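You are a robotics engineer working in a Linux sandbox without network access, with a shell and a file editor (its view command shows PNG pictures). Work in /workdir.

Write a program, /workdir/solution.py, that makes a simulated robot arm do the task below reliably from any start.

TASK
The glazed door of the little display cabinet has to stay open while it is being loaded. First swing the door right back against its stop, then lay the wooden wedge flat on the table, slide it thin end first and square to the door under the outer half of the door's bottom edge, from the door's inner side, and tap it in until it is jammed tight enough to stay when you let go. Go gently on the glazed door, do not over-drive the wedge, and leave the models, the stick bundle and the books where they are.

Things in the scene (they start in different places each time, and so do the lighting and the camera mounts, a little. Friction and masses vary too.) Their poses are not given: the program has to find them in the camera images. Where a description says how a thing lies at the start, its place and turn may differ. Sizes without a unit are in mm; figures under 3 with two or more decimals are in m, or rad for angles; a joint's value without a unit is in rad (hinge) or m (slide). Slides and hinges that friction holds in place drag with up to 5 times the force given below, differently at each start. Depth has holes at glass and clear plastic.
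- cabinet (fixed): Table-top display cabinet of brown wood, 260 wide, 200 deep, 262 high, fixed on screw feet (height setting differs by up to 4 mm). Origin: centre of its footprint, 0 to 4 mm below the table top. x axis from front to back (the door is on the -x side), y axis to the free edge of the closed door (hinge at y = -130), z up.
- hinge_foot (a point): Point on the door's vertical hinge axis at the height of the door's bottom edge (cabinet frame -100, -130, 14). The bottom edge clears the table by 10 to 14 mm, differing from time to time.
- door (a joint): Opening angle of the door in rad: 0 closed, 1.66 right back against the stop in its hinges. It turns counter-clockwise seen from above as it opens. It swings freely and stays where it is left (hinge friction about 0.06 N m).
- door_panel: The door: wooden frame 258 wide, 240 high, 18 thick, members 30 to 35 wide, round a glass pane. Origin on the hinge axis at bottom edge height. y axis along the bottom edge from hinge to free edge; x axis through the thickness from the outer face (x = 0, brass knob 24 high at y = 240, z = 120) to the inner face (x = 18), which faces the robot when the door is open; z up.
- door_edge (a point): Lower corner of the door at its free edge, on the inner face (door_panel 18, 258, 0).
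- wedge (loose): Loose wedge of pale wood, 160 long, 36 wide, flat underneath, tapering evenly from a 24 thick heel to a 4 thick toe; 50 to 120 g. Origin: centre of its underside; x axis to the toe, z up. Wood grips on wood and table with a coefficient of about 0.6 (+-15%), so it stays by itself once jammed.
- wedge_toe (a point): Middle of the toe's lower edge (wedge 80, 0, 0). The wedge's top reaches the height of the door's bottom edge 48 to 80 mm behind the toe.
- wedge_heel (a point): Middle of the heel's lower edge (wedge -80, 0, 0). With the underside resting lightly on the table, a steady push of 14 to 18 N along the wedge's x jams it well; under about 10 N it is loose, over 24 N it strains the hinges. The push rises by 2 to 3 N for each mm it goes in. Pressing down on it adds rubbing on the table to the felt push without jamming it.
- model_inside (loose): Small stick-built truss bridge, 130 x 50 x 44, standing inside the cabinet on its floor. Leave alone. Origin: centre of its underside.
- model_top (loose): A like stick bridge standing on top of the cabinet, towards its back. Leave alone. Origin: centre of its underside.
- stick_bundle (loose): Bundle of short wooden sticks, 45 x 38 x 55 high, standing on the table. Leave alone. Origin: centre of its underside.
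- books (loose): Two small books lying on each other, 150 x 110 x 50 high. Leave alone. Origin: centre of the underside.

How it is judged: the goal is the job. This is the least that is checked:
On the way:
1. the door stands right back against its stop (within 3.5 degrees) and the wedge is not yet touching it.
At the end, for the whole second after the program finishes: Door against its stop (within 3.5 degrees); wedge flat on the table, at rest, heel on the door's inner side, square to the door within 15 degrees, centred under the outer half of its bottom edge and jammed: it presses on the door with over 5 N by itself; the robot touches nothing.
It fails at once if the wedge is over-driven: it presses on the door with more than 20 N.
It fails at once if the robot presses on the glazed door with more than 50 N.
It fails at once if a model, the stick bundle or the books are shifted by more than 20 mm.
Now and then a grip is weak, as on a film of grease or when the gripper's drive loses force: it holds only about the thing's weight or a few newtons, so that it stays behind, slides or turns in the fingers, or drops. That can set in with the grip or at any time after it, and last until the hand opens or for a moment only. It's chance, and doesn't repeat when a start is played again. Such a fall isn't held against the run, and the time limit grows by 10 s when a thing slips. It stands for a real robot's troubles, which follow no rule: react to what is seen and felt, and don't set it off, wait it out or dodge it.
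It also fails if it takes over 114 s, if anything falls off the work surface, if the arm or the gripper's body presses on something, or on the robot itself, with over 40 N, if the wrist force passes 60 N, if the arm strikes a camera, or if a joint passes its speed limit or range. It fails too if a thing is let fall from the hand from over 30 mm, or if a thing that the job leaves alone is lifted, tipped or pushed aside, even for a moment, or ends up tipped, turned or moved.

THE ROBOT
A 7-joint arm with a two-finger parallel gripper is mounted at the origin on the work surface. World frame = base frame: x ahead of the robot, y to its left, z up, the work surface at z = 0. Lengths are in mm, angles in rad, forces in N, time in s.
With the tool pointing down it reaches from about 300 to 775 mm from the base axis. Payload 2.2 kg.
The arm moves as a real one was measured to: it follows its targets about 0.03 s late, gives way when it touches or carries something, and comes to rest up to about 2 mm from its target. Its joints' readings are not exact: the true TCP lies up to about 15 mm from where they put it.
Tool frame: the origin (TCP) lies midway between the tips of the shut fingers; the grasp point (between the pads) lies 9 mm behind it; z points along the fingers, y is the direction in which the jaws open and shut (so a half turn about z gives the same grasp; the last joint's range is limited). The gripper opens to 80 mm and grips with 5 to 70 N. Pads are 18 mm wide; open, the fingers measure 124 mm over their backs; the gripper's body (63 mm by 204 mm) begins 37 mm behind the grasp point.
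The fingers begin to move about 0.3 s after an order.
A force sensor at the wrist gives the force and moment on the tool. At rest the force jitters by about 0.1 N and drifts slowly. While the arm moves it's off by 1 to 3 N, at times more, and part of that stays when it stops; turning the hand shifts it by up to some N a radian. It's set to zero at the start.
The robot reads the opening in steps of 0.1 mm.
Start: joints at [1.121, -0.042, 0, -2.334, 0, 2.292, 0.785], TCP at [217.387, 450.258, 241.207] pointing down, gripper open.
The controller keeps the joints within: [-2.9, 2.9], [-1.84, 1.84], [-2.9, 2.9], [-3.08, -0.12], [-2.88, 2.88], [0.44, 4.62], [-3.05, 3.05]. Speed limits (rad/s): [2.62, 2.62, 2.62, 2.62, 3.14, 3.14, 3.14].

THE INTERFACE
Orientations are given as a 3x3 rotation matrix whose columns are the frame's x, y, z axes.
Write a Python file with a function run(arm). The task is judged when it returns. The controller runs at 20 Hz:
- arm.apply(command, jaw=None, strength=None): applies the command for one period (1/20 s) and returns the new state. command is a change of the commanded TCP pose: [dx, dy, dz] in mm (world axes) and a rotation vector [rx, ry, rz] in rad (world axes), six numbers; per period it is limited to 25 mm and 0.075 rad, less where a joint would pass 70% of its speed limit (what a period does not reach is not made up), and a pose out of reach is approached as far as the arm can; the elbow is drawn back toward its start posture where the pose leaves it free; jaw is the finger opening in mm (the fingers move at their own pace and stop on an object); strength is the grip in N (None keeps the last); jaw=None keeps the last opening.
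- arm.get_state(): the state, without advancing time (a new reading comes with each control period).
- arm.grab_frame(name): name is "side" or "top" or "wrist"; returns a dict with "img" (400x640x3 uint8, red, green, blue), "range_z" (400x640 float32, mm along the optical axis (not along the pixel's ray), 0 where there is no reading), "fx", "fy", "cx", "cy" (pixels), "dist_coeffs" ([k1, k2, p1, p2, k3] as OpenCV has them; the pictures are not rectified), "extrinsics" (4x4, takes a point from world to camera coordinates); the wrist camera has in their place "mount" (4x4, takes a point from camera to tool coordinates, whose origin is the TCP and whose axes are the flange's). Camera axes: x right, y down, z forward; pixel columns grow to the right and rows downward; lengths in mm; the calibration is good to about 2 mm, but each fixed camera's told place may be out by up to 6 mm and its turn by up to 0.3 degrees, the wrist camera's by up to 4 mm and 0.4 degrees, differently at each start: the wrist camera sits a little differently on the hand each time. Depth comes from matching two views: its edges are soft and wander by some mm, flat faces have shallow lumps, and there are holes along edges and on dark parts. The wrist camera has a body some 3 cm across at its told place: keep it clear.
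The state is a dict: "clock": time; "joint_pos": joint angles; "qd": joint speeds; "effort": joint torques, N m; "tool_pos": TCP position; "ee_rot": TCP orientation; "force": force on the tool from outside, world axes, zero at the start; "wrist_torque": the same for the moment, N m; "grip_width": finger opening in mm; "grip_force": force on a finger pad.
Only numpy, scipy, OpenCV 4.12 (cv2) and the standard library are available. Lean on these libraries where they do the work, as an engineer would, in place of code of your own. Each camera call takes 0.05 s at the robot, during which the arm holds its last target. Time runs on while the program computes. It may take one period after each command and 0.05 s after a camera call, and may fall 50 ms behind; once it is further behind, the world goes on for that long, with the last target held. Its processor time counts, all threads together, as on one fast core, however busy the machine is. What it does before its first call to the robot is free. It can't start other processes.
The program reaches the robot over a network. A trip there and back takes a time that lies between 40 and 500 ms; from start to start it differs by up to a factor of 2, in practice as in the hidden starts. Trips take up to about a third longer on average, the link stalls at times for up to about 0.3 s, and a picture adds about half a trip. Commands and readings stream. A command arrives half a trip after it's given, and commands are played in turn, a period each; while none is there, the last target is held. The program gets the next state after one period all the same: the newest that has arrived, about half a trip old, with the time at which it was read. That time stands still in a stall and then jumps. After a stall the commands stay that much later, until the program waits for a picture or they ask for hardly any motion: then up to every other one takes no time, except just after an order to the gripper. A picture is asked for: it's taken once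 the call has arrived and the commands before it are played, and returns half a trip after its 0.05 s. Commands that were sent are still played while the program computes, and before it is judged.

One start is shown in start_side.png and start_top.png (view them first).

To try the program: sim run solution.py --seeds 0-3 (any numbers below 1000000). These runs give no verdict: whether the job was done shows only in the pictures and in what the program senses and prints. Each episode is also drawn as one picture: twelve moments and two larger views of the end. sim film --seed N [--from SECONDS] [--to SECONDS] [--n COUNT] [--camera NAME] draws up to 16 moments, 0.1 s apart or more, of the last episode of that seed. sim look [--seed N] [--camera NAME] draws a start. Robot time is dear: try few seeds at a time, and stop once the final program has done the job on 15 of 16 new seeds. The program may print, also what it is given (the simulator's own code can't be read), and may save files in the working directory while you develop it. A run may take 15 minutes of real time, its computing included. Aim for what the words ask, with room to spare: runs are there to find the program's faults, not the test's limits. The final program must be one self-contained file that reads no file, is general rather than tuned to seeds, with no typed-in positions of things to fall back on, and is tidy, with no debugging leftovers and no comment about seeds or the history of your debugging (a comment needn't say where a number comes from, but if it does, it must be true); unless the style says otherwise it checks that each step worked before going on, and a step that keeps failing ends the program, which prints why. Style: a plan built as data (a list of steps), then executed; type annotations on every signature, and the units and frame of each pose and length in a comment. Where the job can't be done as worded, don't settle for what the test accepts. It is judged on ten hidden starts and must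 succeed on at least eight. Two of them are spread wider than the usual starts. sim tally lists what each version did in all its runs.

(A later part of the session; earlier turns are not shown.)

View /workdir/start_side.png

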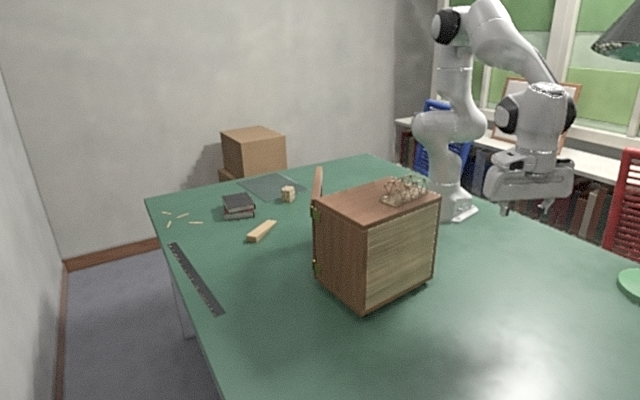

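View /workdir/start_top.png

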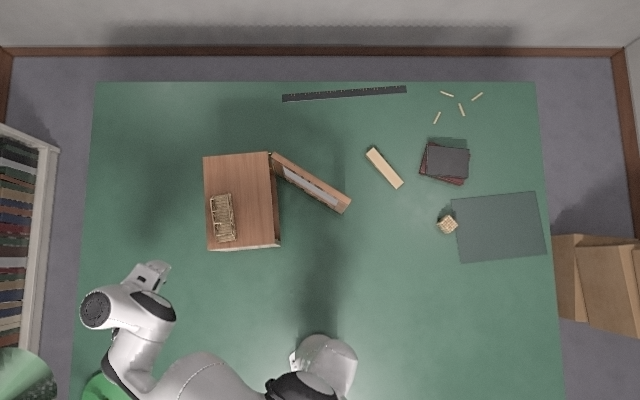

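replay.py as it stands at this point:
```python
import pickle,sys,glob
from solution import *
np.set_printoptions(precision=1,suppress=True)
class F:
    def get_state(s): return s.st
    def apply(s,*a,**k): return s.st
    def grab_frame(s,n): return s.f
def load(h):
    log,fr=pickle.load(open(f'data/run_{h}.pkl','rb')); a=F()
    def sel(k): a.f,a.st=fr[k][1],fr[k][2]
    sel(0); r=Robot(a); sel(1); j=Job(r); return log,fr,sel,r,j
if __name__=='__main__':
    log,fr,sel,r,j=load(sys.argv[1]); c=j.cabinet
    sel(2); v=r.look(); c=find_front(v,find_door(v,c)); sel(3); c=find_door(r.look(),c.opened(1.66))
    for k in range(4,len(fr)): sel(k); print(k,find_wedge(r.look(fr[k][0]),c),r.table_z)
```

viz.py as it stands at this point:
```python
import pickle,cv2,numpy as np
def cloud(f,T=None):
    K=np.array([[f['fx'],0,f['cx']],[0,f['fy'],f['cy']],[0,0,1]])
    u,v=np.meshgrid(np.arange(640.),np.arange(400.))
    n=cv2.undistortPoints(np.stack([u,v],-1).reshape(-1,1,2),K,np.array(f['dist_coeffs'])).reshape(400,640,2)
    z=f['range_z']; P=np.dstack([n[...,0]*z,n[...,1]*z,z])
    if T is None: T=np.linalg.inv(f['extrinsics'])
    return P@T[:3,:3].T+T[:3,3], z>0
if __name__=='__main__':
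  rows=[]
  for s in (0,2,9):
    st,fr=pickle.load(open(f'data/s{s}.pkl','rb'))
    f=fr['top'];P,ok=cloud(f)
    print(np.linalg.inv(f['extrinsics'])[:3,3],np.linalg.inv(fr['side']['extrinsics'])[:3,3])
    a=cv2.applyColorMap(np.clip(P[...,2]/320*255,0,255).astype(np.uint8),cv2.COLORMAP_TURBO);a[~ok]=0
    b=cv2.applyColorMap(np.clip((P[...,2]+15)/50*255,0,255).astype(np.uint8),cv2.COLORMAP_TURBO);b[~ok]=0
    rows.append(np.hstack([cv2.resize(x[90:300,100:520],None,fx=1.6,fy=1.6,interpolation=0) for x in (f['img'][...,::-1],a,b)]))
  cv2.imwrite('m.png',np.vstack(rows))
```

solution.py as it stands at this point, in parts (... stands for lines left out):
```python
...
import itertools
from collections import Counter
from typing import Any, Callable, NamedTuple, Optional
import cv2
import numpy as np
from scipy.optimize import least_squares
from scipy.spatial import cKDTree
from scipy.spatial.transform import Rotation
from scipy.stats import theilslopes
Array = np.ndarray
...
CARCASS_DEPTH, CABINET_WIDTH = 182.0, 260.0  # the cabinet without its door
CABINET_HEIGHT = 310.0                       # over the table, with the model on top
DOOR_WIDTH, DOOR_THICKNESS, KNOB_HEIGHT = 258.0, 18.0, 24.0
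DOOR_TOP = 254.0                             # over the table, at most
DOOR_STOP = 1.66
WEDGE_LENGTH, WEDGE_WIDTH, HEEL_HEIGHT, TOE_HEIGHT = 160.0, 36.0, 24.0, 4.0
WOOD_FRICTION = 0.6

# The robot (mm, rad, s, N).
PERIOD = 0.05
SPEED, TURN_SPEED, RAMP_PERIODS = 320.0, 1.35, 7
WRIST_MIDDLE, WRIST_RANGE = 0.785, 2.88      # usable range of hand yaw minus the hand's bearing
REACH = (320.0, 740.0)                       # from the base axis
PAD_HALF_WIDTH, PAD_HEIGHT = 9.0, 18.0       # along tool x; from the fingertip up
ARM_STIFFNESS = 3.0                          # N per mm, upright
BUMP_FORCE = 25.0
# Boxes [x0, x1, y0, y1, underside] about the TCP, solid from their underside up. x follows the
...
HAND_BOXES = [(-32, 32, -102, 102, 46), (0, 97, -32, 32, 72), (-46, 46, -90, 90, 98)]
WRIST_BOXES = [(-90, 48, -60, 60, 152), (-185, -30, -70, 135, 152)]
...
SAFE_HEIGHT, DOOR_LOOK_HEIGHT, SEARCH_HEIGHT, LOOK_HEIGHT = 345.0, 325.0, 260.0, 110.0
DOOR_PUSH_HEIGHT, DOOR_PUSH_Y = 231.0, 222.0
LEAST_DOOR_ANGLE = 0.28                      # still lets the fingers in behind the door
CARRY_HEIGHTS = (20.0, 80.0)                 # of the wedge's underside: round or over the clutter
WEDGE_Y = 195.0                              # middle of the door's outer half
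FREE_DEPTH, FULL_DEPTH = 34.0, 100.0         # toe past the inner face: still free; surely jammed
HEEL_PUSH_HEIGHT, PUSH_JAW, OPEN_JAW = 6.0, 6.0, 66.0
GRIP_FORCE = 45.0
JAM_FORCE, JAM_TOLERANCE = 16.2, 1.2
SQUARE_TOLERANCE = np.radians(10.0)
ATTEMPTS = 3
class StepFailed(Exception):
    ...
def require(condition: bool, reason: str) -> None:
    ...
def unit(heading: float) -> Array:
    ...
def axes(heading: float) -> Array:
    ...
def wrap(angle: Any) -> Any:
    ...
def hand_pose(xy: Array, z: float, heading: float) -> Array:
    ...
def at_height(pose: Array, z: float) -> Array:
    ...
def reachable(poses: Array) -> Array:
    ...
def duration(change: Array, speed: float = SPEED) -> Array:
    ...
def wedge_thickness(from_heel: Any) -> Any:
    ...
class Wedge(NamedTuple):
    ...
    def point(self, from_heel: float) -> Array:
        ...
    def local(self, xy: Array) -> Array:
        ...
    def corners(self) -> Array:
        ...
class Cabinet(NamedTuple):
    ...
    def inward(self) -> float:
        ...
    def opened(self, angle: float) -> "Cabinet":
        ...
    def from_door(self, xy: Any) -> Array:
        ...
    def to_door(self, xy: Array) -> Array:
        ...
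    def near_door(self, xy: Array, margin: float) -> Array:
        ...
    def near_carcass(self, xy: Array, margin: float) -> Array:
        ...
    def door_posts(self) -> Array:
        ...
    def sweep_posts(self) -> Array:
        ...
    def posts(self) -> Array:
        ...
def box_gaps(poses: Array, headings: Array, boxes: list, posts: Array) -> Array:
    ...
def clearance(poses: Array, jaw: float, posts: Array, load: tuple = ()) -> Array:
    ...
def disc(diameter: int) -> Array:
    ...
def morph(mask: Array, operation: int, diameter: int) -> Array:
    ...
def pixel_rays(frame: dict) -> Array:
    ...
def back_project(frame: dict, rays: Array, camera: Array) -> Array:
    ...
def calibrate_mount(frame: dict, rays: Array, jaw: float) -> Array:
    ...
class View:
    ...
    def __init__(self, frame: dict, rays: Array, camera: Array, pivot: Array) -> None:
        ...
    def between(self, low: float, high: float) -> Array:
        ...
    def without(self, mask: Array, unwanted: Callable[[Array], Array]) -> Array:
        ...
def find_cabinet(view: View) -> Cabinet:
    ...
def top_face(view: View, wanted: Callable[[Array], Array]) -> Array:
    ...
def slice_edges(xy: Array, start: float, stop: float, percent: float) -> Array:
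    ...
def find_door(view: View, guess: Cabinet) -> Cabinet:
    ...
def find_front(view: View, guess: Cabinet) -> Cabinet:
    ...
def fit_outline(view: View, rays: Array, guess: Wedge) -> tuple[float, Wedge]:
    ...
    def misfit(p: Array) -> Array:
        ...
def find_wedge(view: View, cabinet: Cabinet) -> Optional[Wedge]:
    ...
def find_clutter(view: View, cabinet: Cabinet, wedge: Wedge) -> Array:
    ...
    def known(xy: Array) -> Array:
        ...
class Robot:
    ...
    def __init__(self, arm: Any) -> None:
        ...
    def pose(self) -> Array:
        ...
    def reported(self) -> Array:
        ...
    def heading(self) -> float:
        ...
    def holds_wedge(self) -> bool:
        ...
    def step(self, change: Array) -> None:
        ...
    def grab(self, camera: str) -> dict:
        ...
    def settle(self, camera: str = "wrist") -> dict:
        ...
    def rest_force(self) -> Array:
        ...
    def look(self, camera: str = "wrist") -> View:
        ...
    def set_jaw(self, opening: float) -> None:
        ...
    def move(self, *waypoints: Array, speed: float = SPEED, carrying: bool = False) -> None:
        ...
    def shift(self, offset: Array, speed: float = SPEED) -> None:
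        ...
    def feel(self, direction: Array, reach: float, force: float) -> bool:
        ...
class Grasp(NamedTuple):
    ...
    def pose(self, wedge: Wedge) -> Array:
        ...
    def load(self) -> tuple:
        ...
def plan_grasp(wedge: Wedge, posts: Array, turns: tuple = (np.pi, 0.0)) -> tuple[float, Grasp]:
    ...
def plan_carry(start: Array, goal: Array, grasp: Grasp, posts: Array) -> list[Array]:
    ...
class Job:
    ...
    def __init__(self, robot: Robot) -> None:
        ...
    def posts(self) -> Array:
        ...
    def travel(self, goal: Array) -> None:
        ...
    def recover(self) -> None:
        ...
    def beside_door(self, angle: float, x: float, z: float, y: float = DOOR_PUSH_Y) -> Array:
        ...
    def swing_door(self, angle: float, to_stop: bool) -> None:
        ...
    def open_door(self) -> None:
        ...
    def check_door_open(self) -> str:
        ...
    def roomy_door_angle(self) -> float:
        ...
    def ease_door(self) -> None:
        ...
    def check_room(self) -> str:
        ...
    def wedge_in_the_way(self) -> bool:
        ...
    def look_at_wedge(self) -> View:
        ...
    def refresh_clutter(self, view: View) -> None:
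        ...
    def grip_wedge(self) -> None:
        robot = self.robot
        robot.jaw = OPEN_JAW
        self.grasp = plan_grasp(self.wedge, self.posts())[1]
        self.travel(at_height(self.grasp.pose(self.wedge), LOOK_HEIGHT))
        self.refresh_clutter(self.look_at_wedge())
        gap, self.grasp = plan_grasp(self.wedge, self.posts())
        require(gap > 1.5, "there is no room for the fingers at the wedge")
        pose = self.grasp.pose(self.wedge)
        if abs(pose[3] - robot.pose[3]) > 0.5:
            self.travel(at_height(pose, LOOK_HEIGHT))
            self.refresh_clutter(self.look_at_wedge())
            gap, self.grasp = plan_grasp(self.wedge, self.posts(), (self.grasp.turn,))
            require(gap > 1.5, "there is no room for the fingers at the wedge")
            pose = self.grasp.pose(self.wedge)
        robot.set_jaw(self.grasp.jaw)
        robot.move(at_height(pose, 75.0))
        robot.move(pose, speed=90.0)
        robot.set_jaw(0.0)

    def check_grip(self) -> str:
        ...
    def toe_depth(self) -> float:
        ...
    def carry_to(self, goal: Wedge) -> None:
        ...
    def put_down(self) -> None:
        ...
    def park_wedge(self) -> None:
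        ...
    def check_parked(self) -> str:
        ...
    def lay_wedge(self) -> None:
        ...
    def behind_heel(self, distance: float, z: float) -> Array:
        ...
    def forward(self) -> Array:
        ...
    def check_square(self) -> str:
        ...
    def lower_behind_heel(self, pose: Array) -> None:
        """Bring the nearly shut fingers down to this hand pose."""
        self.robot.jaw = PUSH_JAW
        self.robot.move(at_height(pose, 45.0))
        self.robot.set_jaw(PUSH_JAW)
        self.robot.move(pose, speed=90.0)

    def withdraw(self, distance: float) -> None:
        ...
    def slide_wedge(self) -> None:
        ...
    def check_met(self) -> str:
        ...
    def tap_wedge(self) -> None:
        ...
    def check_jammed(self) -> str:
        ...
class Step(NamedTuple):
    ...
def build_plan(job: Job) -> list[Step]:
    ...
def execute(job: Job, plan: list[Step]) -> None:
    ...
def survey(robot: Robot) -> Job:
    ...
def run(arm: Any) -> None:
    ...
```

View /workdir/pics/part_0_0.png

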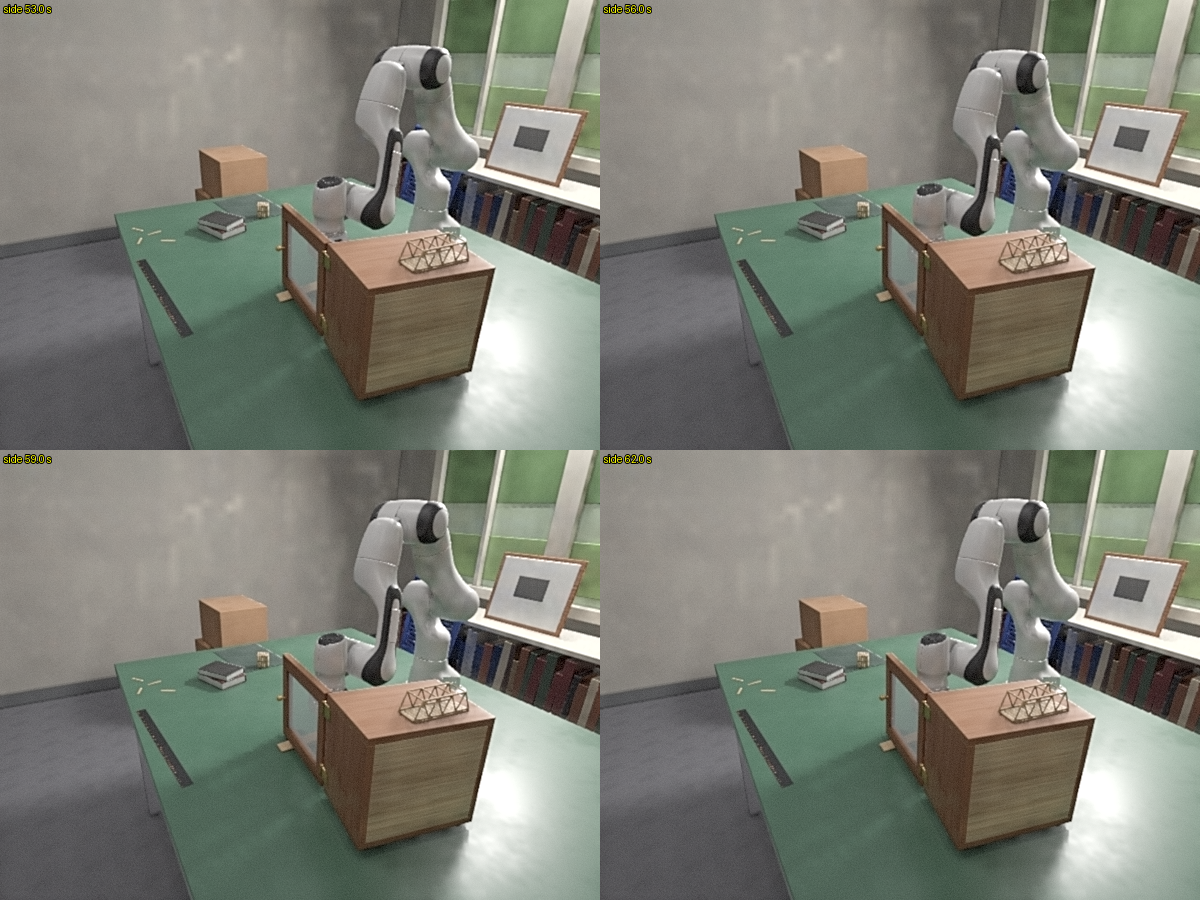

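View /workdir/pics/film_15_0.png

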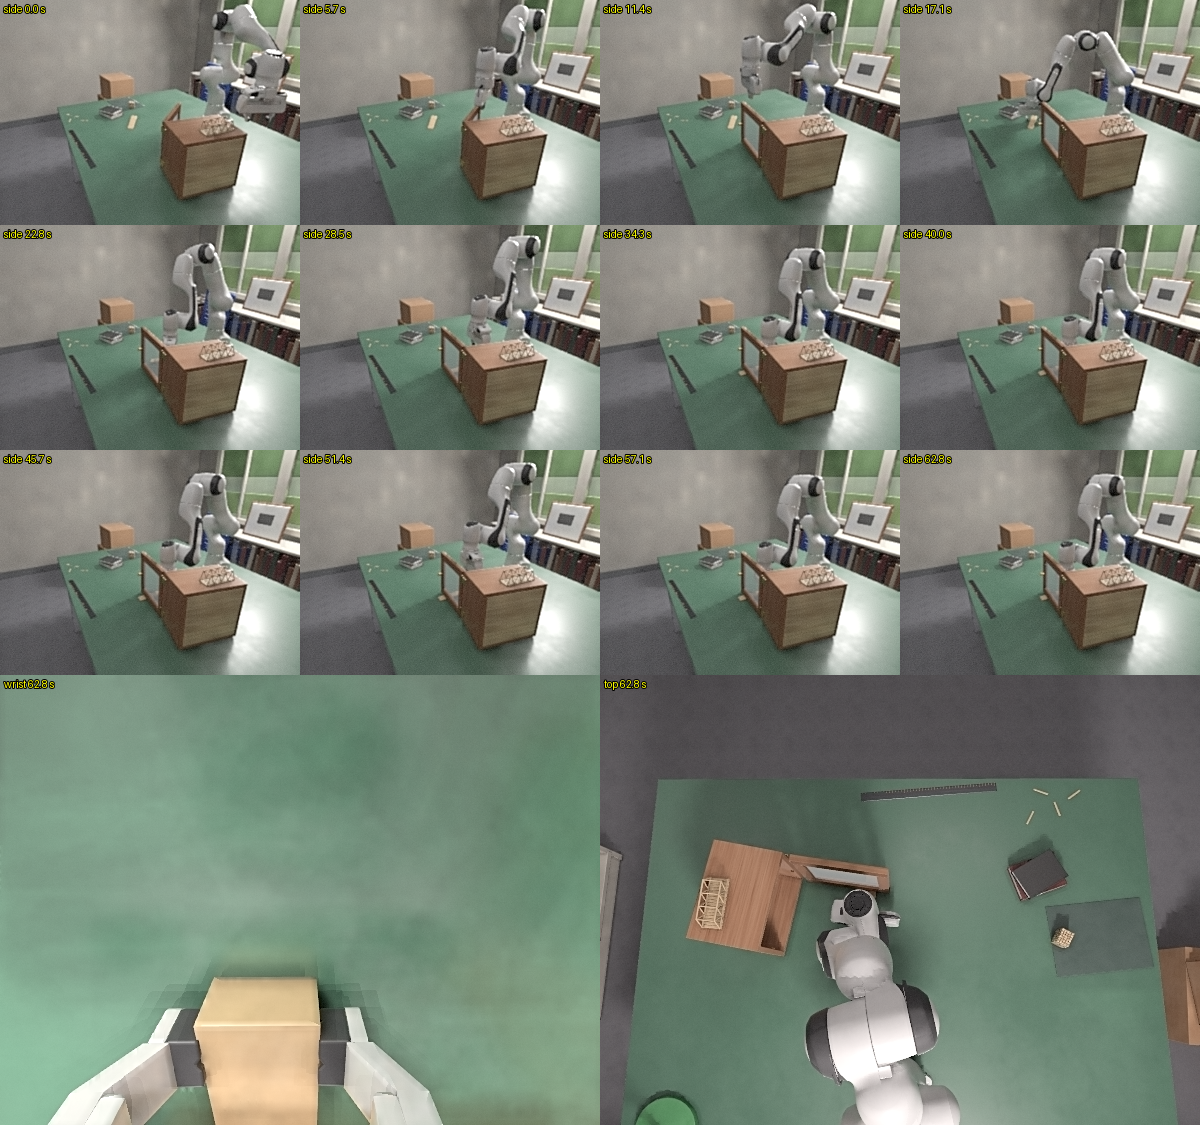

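```bash
cd /workdir; sed -i 's/= 320.0, 1.35, 7/= 280.0, 1.3, 8/; s/self.robot.move(at_height(pose, 45.0))/self.robot.move(at_height(pose, 45.0), speed=150.0)/; s/robot.move(at_height(pose, 75.0))/robot.move(at_height(pose, 75.0), speed=150.0)/' solution.py; cat solution.py wrap.txt > dev.py; for s in 9 11 53 45; do sim run dev.py --seeds $s-$s; done
```

```text
seed 9: ran (26.57 s, 0.23 s of it while the program computed)
  peaks (forces smoothed over 0.04 s; joint_speed as a share of its limit): {'wrist_N': 2.29, 'joint_speed': 0.23}
  printed:
     12.0 s  ease the door away from the wedge: FAILED, the door still keeps the hand from the wedge
     19.0 s  ease the door away from the wedge: FAILED, the door still keeps the hand from the wedge
    Stopped: could not ease the door away from the wedge in 3 attempts: the door still keeps the hand from the wedge
    log 472b36
seed 9 drawn, picture: /workdir/pics/film_16_9.png
1 run
seed 11: ran (50.16 s, 0.2 s of it while the program computed)
  peaks (forces smoothed over 0.04 s; joint_speed as a share of its limit): {'wrist_N': 16.44, 'joint_speed': 0.37}
  printed:
     12.7 s  swing the door to its stop: door at 1.664 rad
     18.6 s  grip the wedge: 35.4 mm between the pads, 15 mm from the heel
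     27.8 s  lay the wedge before the door: skew 0.9 deg, 194 mm from the hinge, toe -23.1 mm in
     37.6 s  slide the wedge under the door: skew 0.1 deg, 195 mm from the hinge, toe 70.3 mm in
     48.7 s  tap the wedge tight: last tap 16.5 N, skew -0.2 deg, 195 mm from the hinge, toe 71.3 mm in
    Done: the door is wedged open.
    log e49b77
seed 11 drawn, picture: /workdir/pics/film_17_11.png
1 run
seed 53: ran (49.43 s, 0.16 s of it while the program computed)
  peaks (forces smoothed over 0.04 s; joint_speed as a share of its limit): {'wrist_N': 16.7, 'joint_speed': 0.29}
  printed:
     12.6 s  swing the door to its stop: door at 1.662 rad
     18.1 s  grip the wedge: 35.5 mm between the pads, 75 mm from the heel
     27.4 s  lay the wedge before the door: skew -0.8 deg, 195 mm from the hinge, toe -48.1 mm in
     37.1 s  slide the wedge under the door: skew -0.4 deg, 194 mm from the hinge, toe 62.2 mm in
     48.1 s  tap the wedge tight: last tap 16.5 N, skew -0.5 deg, 194 mm from the hinge, toe 63.2 mm in
    Done: the door is wedged open.
    log 1b9c59
seed 53 drawn, picture: /workdir/pics/film_18_53.png
1 run
seed 45: ran (71.63 s, 0.19 s of it while the program computed)
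  peaks (forces smoothed over 0.04 s; joint_speed as a share of its limit): {'wrist_N': 16.71, 'joint_speed': 0.43}
  printed:
      9.7 s  ease the door away from the wedge: door at 0.43 rad, 23 mm from the hand at the wedge
     15.7 s  grip the wedge to clear it away: 35.8 mm between the pads, 35 mm from the heel
     22.3 s  park the wedge: clear of the door
     34.9 s  swing the door to its stop: door at 1.658 rad
     39.6 s  grip the wedge: 35.6 mm between the pads, 45 mm from the heel
     48.4 s  lay the wedge before the door: skew -0.6 deg, 193 mm from the hinge, toe -21.0 mm in
     58.8 s  slide the wedge under the door: skew 0.0 deg, 193 mm from the hinge, toe 76.2 mm in
     70.1 s  tap the wedge tight: last tap 16.1 N, skew 0.2 deg, 193 mm from the hinge, toe 76.9 mm in
    Done: the door is wedged open.
    log 4ac3b0
seed 45 drawn, picture: /workdir/pics/film_19_45.png
1 run
```

View /workdir/pics/film_16_9.png

```bash
cd /workdir; cat > t9.py <<'E'
from replay import *
log,fr,sel,r,j=load('472b36'); print(j.cabinet,j.wedge)
for a in np.arange(.85,.05,-.1): print(round(a,2),plan_grasp(j.wedge,j.cabinet.opened(a).posts()),plan_grasp(j.wedge,j.cabinet.opened(a).door_posts())[0])
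c=j.cabinet
sel(2); v=r.look(); c=find_front(v,find_door(v,c)); print(c,find_wedge(v,c))
sel(3); v=r.look(); c=find_door(v,c.opened(.28)); print(c,find_wedge(v,c))
E
python3 t9.py; sim film --seed 11 --from 16.5 --to 21 --n 6 --camera wrist;  sim film --seed 53 --from 16 --to 20.5 --n 6 --camera top
```

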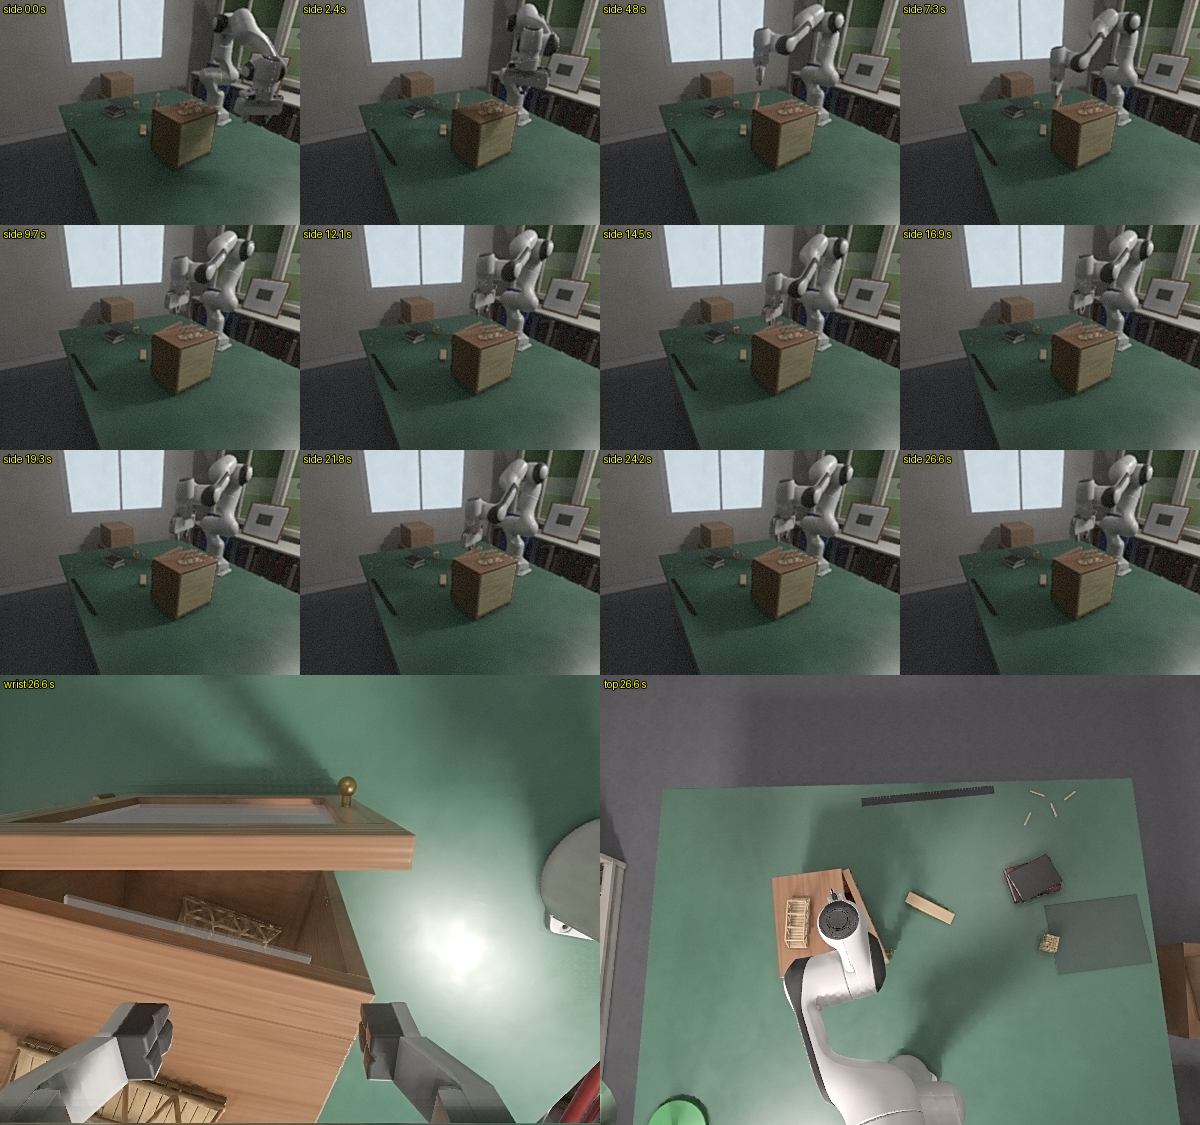

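```text
Cabinet(hinge=array([593.8, 148.9]), yaw=np.float64(1.68482069041122), angle=np.float64(0.8303727944454121)) Wedge(heel=array([557.5, -18.4]), heading=np.float64(4.227956618173361))
0.85 (0.0, Grasp(from_heel=45.0, height=4.0, turn=3.141592653589793, jaw=66.0)) 0.0
0.75 (0.0, Grasp(from_heel=45.0, height=4.0, turn=3.141592653589793, jaw=66.0)) 0.0
0.65 (0.0, Grasp(from_heel=45.0, height=4.0, turn=3.141592653589793, jaw=66.0)) 0.0
0.55 (0.0, Grasp(from_heel=45.0, height=4.0, turn=3.141592653589793, jaw=66.0)) 0.0
0.45 (0.0, Grasp(from_heel=45.0, height=4.0, turn=3.141592653589793, jaw=66.0)) 0.0
0.35 (0.0, Grasp(from_heel=45.0, height=4.0, turn=3.141592653589793, jaw=66.0)) 0.0
0.25 (3.2798309326171875, Grasp(from_heel=np.float64(105.0), height=4.0, turn=3.141592653589793, jaw=66.0)) 3.2798309326171875
0.15 (7.941658973693848, Grasp(from_heel=np.float64(75.0), height=7.0, turn=3.141592653589793, jaw=66.0)) 7.941658973693848
Cabinet(hinge=array([586.8, 144.2]), yaw=np.float64(1.6970872628922122), angle=np.float64(0.8352508047478353)) Wedge(heel=array([553.2, -16. ]), heading=np.float64(4.251277142527933))
Cabinet(hinge=array([587.7, 141.2]), yaw=np.float64(1.6970872628922122), angle=np.float64(0.2770333020962724)) None
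picture: /workdir/pics/part_1_11.png
picture: /workdir/pics/part_2_53.png
```

```bash
cd /workdir; cat > mc.py <<'E'
import sys,solution as S
from solution import *
from collections import Counter
def box(c,a,l,w,h):
    g=np.array(list(itertools.product(np.linspace(-l/2,l/2,int(l/8)),np.linspace(-w/2,w/2,int(w/8)))))
    return np.c_[c+g@axes(a),np.full(len(g),h)]
class R: pass
def trial(rng,k):
    U=lambda c,h:c+k*h*rng.uniform(-1,1)
    while 1:
        yaw=U(np.pi/2,.21); c=np.array([U(505,35),U(325,95)]); cab=Cabinet(c+np.array([-100,-130])@axes(yaw),yaw,U(.75,.25))
        hd=rng.uniform(-np.pi,np.pi); w=Wedge(np.array([U(490,80),U(-210,125)])-80*unit(hd),hd)
        cl=np.vstack([box(np.array([U(595,35),U(-430,40)]),U(1.8,.4),110,150,51),box(np.array([U(400,50),U(-445,45)]),U(0,3),45,38,56)])
        p=np.array([[*w.heel,0,hd]])
        if box_gaps(p,p[:,3],[(0,160,-18,18,0)],np.vstack([cl,cab.posts()]))[0]>22: break
    j=Job.__new__(Job); j.cabinet,j.wedge,j.clutter=cab,w,cl; j.grasp=plan_grasp(w,j.posts())[1]; j.robot=R(); tag='plain'
    try:
        if j.wedge_in_the_way():
            tag='park'; a=j.roomy_door_angle()
            if a<cab.angle: j.cabinet=cab.opened(max(a-.08,S.LEAST_DOOR_ANGLE)); tag='ease'
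            gap,j.grasp=plan_grasp(w,j.posts()); require(gap>5,'no room door')
            j.robot.pose=j.grasp.pose(w); j.robot.move=lambda *a,**k:None
            def ct(goal): plan_carry(j.robot.pose,j.grasp.pose(goal),j.grasp,j.posts()); j.wedge=goal
            j.carry_to=ct; j.park_wedge(); require(not j.wedge_in_the_way(),'still in way')
        j.cabinet=cab.opened(1.66); gap,g=plan_grasp(j.wedge,j.posts()); require(gap>1.5,'no room')
        if gap<5: tag+=' tight'
        goal=Wedge(j.cabinet.from_door([18+max(180,g.from_heel+130),195]),j.cabinet.inward+np.pi)
        require(reachable(g.pose(goal)),'goal unreachable')
        path=plan_carry(g.pose(j.wedge),g.pose(goal),g,j.posts())
        if path[0][2]>50: tag+=' high'
        j.wedge=goal; b=j.behind_heel(12,6)
        if not reachable(b): tag+=' heelreach%d'%(np.hypot(*b[:2])//20*20)
        if not reachable(j.beside_door(1.66,27,231)): tag+=' doorreach'
    except StepFailed as e: tag+=' FAIL '+str(e)
    return tag
for k in (1,1.5):
    rng=np.random.default_rng(0); print(k,Counter(trial(rng,k) for i in range(500)).most_common())
E
OPENBLAS_NUM_THREADS=1 python3 mc.py
```

View /workdir/pics/part_1_11.png

View /workdir/pics/part_2_53.png

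```text
1 [('plain', 460), ('ease', 20), ('park', 11), ('plain tight', 3), ('plain heelreach300', 1), ('ease FAIL still in way', 1), ('plain FAIL no room', 1), ('ease FAIL no room door', 1), ('ease FAIL there is no free way to carry the wedge', 1), ('ease high', 1)]
1.5 [('plain', 380), ('ease', 29), ('park', 27), ('plain doorreach', 24), ('plain heelreach540', 4), ('plain tight', 4), ('ease FAIL no room door', 3), ('plain FAIL goal unreachable', 3), ('park heelreach300', 3), ('plain heelreach280', 2), ('plain heelreach500', 2), ('plain heelreach580 doorreach', 2), ('plain heelreach560 doorreach', 2), ('plain heelreach520', 2), ('plain heelreach300', 1), ('plain FAIL no room', 1), ('ease FAIL goal unreachable', 1), ('ease FAIL there is no free way to carry the wedge', 1), ('plain heelreach480', 1), ('ease high heelreach460', 1), ('ease heelreach300', 1), ('plain high', 1), ('park high', 1), ('ease heelreach460', 1), ('ease heelreach280', 1), ('plain FAIL there is no free way to carry the wedge', 1), ('park heelreach280', 1)]
```

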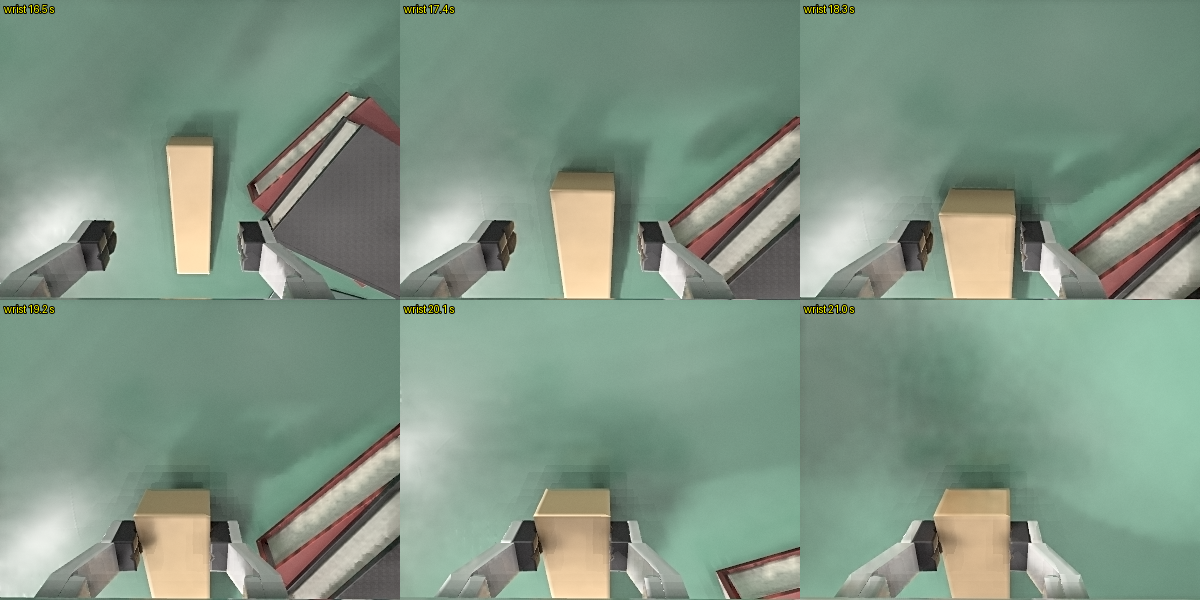

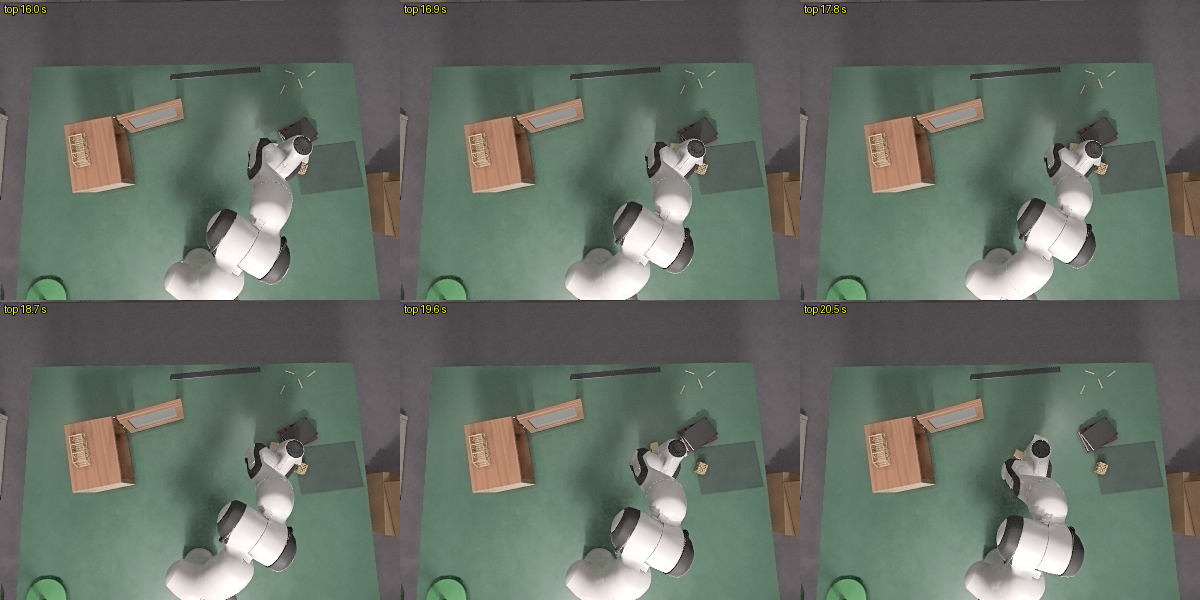

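```bash
cd /workdir; cat > fk.py <<'E'
import numpy as np,pickle,glob
from viz import cloud
import cv2
DH=[(0,333,0),(0,0,-1),(0,316,1),(82.5,0,1),(-82.5,384,-1),(0,0,1),(88,0,1)]
def fk(q):
    T=np.eye(4);o=[]
    for (a,d,al),t in zip(DH,q):
        al*=np.pi/2;c,s,ca,sa=np.cos(t),np.sin(t),np.cos(al),np.sin(al)
        T=T@np.array([[c,-s,0,a],[s*ca,c*ca,-sa,-d*sa],[s*sa,c*sa,ca,d*ca],[0,0,0,1]]);o.append(T)
    return o
for f in sorted(glob.glob('data/run_*')):
    log,fr=pickle.load(open(f,'rb'));last=-9;print(f)
    for c,k,s in log:
        p=s['tool_pos']
        if p[2]<35 and s['clock']-last>3.5 and s['clock']<40:
            last=s['clock'];q=s['joint_pos'];T=fk(q);d=p[:2]-T[5][:2,3];b=np.arctan2(p[1],p[0]);yaw=np.arctan2(s['ee_rot'][1,0],s['ee_rot'][0,0])
            w=lambda a:(a+np.pi)%(2*np.pi)-np.pi
            print('  ',p.round(),'twist',round(w(np.arctan2(d[1],d[0])-b),2),'q7err',round(w(q[6]-(.785+b-yaw)),2),q.round(2),'slope',round(np.degrees(np.arcsin(-T[4][2,2]))))
im=np.zeros((500,1000,3),np.uint8)
for k in range(12):
    st,fr=pickle.load(open(f'data/s{k}.pkl','rb'));T=np.linalg.inv(fk(st['joint_pos'])[4])
    for n in('top','side'):
        P,ok=cloud(fr[n]);Q=P[ok]@T[:3,:3].T+T[:3,3];Q=Q[(abs(Q)<(240,240,240)).all(1)]
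        for a,off in((1,250),(0,750)):
            np.add.at(im[...,1 if n=='top' else 2],((250+Q[:,2]).astype(int),(off+Q[:,a]).astype(int)),40)
im[::50,:,0]=255;im[:,::50,0]=255;cv2.imwrite('m.png',cv2.resize(im,None,fx=1.6,fy=1.6))
E
python3 fk.py
```

View /workdir/m.png

```text
data/run_1b9c59.pkl
   [ 469. -349.   31.] twist -0.07 q7err -0.07 [-0.55  0.59 -0.09 -2.06  0.1   2.64  0.22] slope 62
   [ 471. -152.   31.] twist 0.17 q7err 0.17 [-0.54  0.43  0.19 -2.38 -0.24  2.8  -0.51] slope 70
   [530.  89.  18.] twist 0.27 q7err 0.27 [-0.16  0.56  0.28 -2.22 -0.38  2.73 -2.19] slope 67
   [433.  64.  31.] twist 0.05 q7err 0.05 [ 0.08  0.33  0.05 -2.58 -0.07  2.91 -2.43] slope 77
   [526.  89.  13.] twist 0.02 q7err 0.02 [ 0.14  0.54  0.02 -2.24 -0.03  2.78 -2.44] slope 69
   [545.  95.  31.] twist 0.01 q7err 0.01 [ 0.16  0.53  0.01 -2.18 -0.01  2.71 -2.45] slope 65
data/run_279995.pkl
   [ 514. -253.   33.] twist -0.06 q7err -0.06 [-0.38  0.56 -0.07 -2.11  0.08  2.67  2.42] slope 63
   [ 483. -141.   31.] twist 0.21 q7err 0.21 [-0.56  0.45  0.23 -2.35 -0.29  2.78  1.21] slope 69
   [445. 106.  32.] twist 0.4 q7err 0.4 [-0.29  0.41  0.43 -2.49 -0.55  2.82 -1.63] slope 72
   [443. 106.  10.] twist 0.2 q7err 0.2 [ 0.04  0.43  0.14 -2.49 -0.27  2.91 -1.83] slope 77
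   [378. 112.  10.] twist 0.09 q7err 0.09 [ 0.22  0.35  0.04 -2.69 -0.12  3.04 -1.89] slope 84
   [460. 104.  11.] twist 0.03 q7err 0.03 [ 0.19  0.45  0.03 -2.45 -0.05  2.9  -2.01] slope 76
   [454. 105.  32.] twist 0.01 q7err 0.01 [ 0.21  0.37  0.01 -2.49 -0.01  2.86 -2.03] slope 74
data/run_472b36.pkl
data/run_4ac3b0.pkl
   [ 503. -142.   33.] twist -0.07 q7err -0.06 [-0.18  0.47 -0.08 -2.29  0.09  2.75 -0.26] slope 68
   [ 454. -201.   28.] twist -0.09 q7err -0.09 [-0.3   0.44 -0.1  -2.38  0.13  2.81  0.05] slope 71
   [ 462. -196.   32.] twist -0.04 q7err -0.03 [-0.35  0.43 -0.04 -2.36  0.04  2.79  0.13] slope 70
data/run_a794e3.pkl
   [ 576. -210.   33.] twist -0.02 q7err -0.03 [-0.32  0.64 -0.03 -1.95  0.04  2.59  0.15] slope 59
   [ 470. -139.   32.] twist 0.19 q7err 0.19 [-0.54  0.43  0.21 -2.4  -0.27  2.8  -1.08] slope 71
   [526. -45.  12.] twist 0.18 q7err 0.19 [-0.29  0.54  0.18 -2.26 -0.26  2.78 -2.38] slope 69
   [455. -53.  31.] twist 0.06 q7err 0.05 [-0.19  0.36  0.06 -2.51 -0.07  2.87 -2.55] slope 75
   [537. -43.  12.] twist 0.02 q7err 0.02 [-0.1   0.55  0.02 -2.23 -0.03  2.78 -2.55] slope 69
   [562. -40.  34.] twist 0.01 q7err 0.01 [-0.08  0.54  0.01 -2.16 -0.01  2.7  -2.55] slope 64
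   [592. -36.  34.] twist 0.01 q7err 0.0 [-0.07  0.6   0.01 -2.03 -0.01  2.63 -2.55] slope 61
data/run_e49b77.pkl
   [ 611. -302.   32.] twist -0.03 q7err -0.03 [-0.42  0.8  -0.05 -1.64  0.06  2.44 -0.16] slope 50
   [390.  79.  33.] twist 0.25 q7err 0.24 [-0.1   0.28  0.23 -2.69 -0.33  2.95 -1.83] slope 79
   [351.  82.  31.] twist 0.07 q7err 0.06 [ 0.15  0.22  0.05 -2.81 -0.09  3.03 -1.98] slope 84
   [431.  76.  12.] twist 0.03 q7err 0.03 [ 0.15  0.39  0.02 -2.56 -0.04  2.96 -2.06] slope 79
   [449.  74.  31.] twist 0.01 q7err 0.01 [ 0.15  0.36  0.01 -2.52 -0.01  2.87 -2.1 ] slope 75
```

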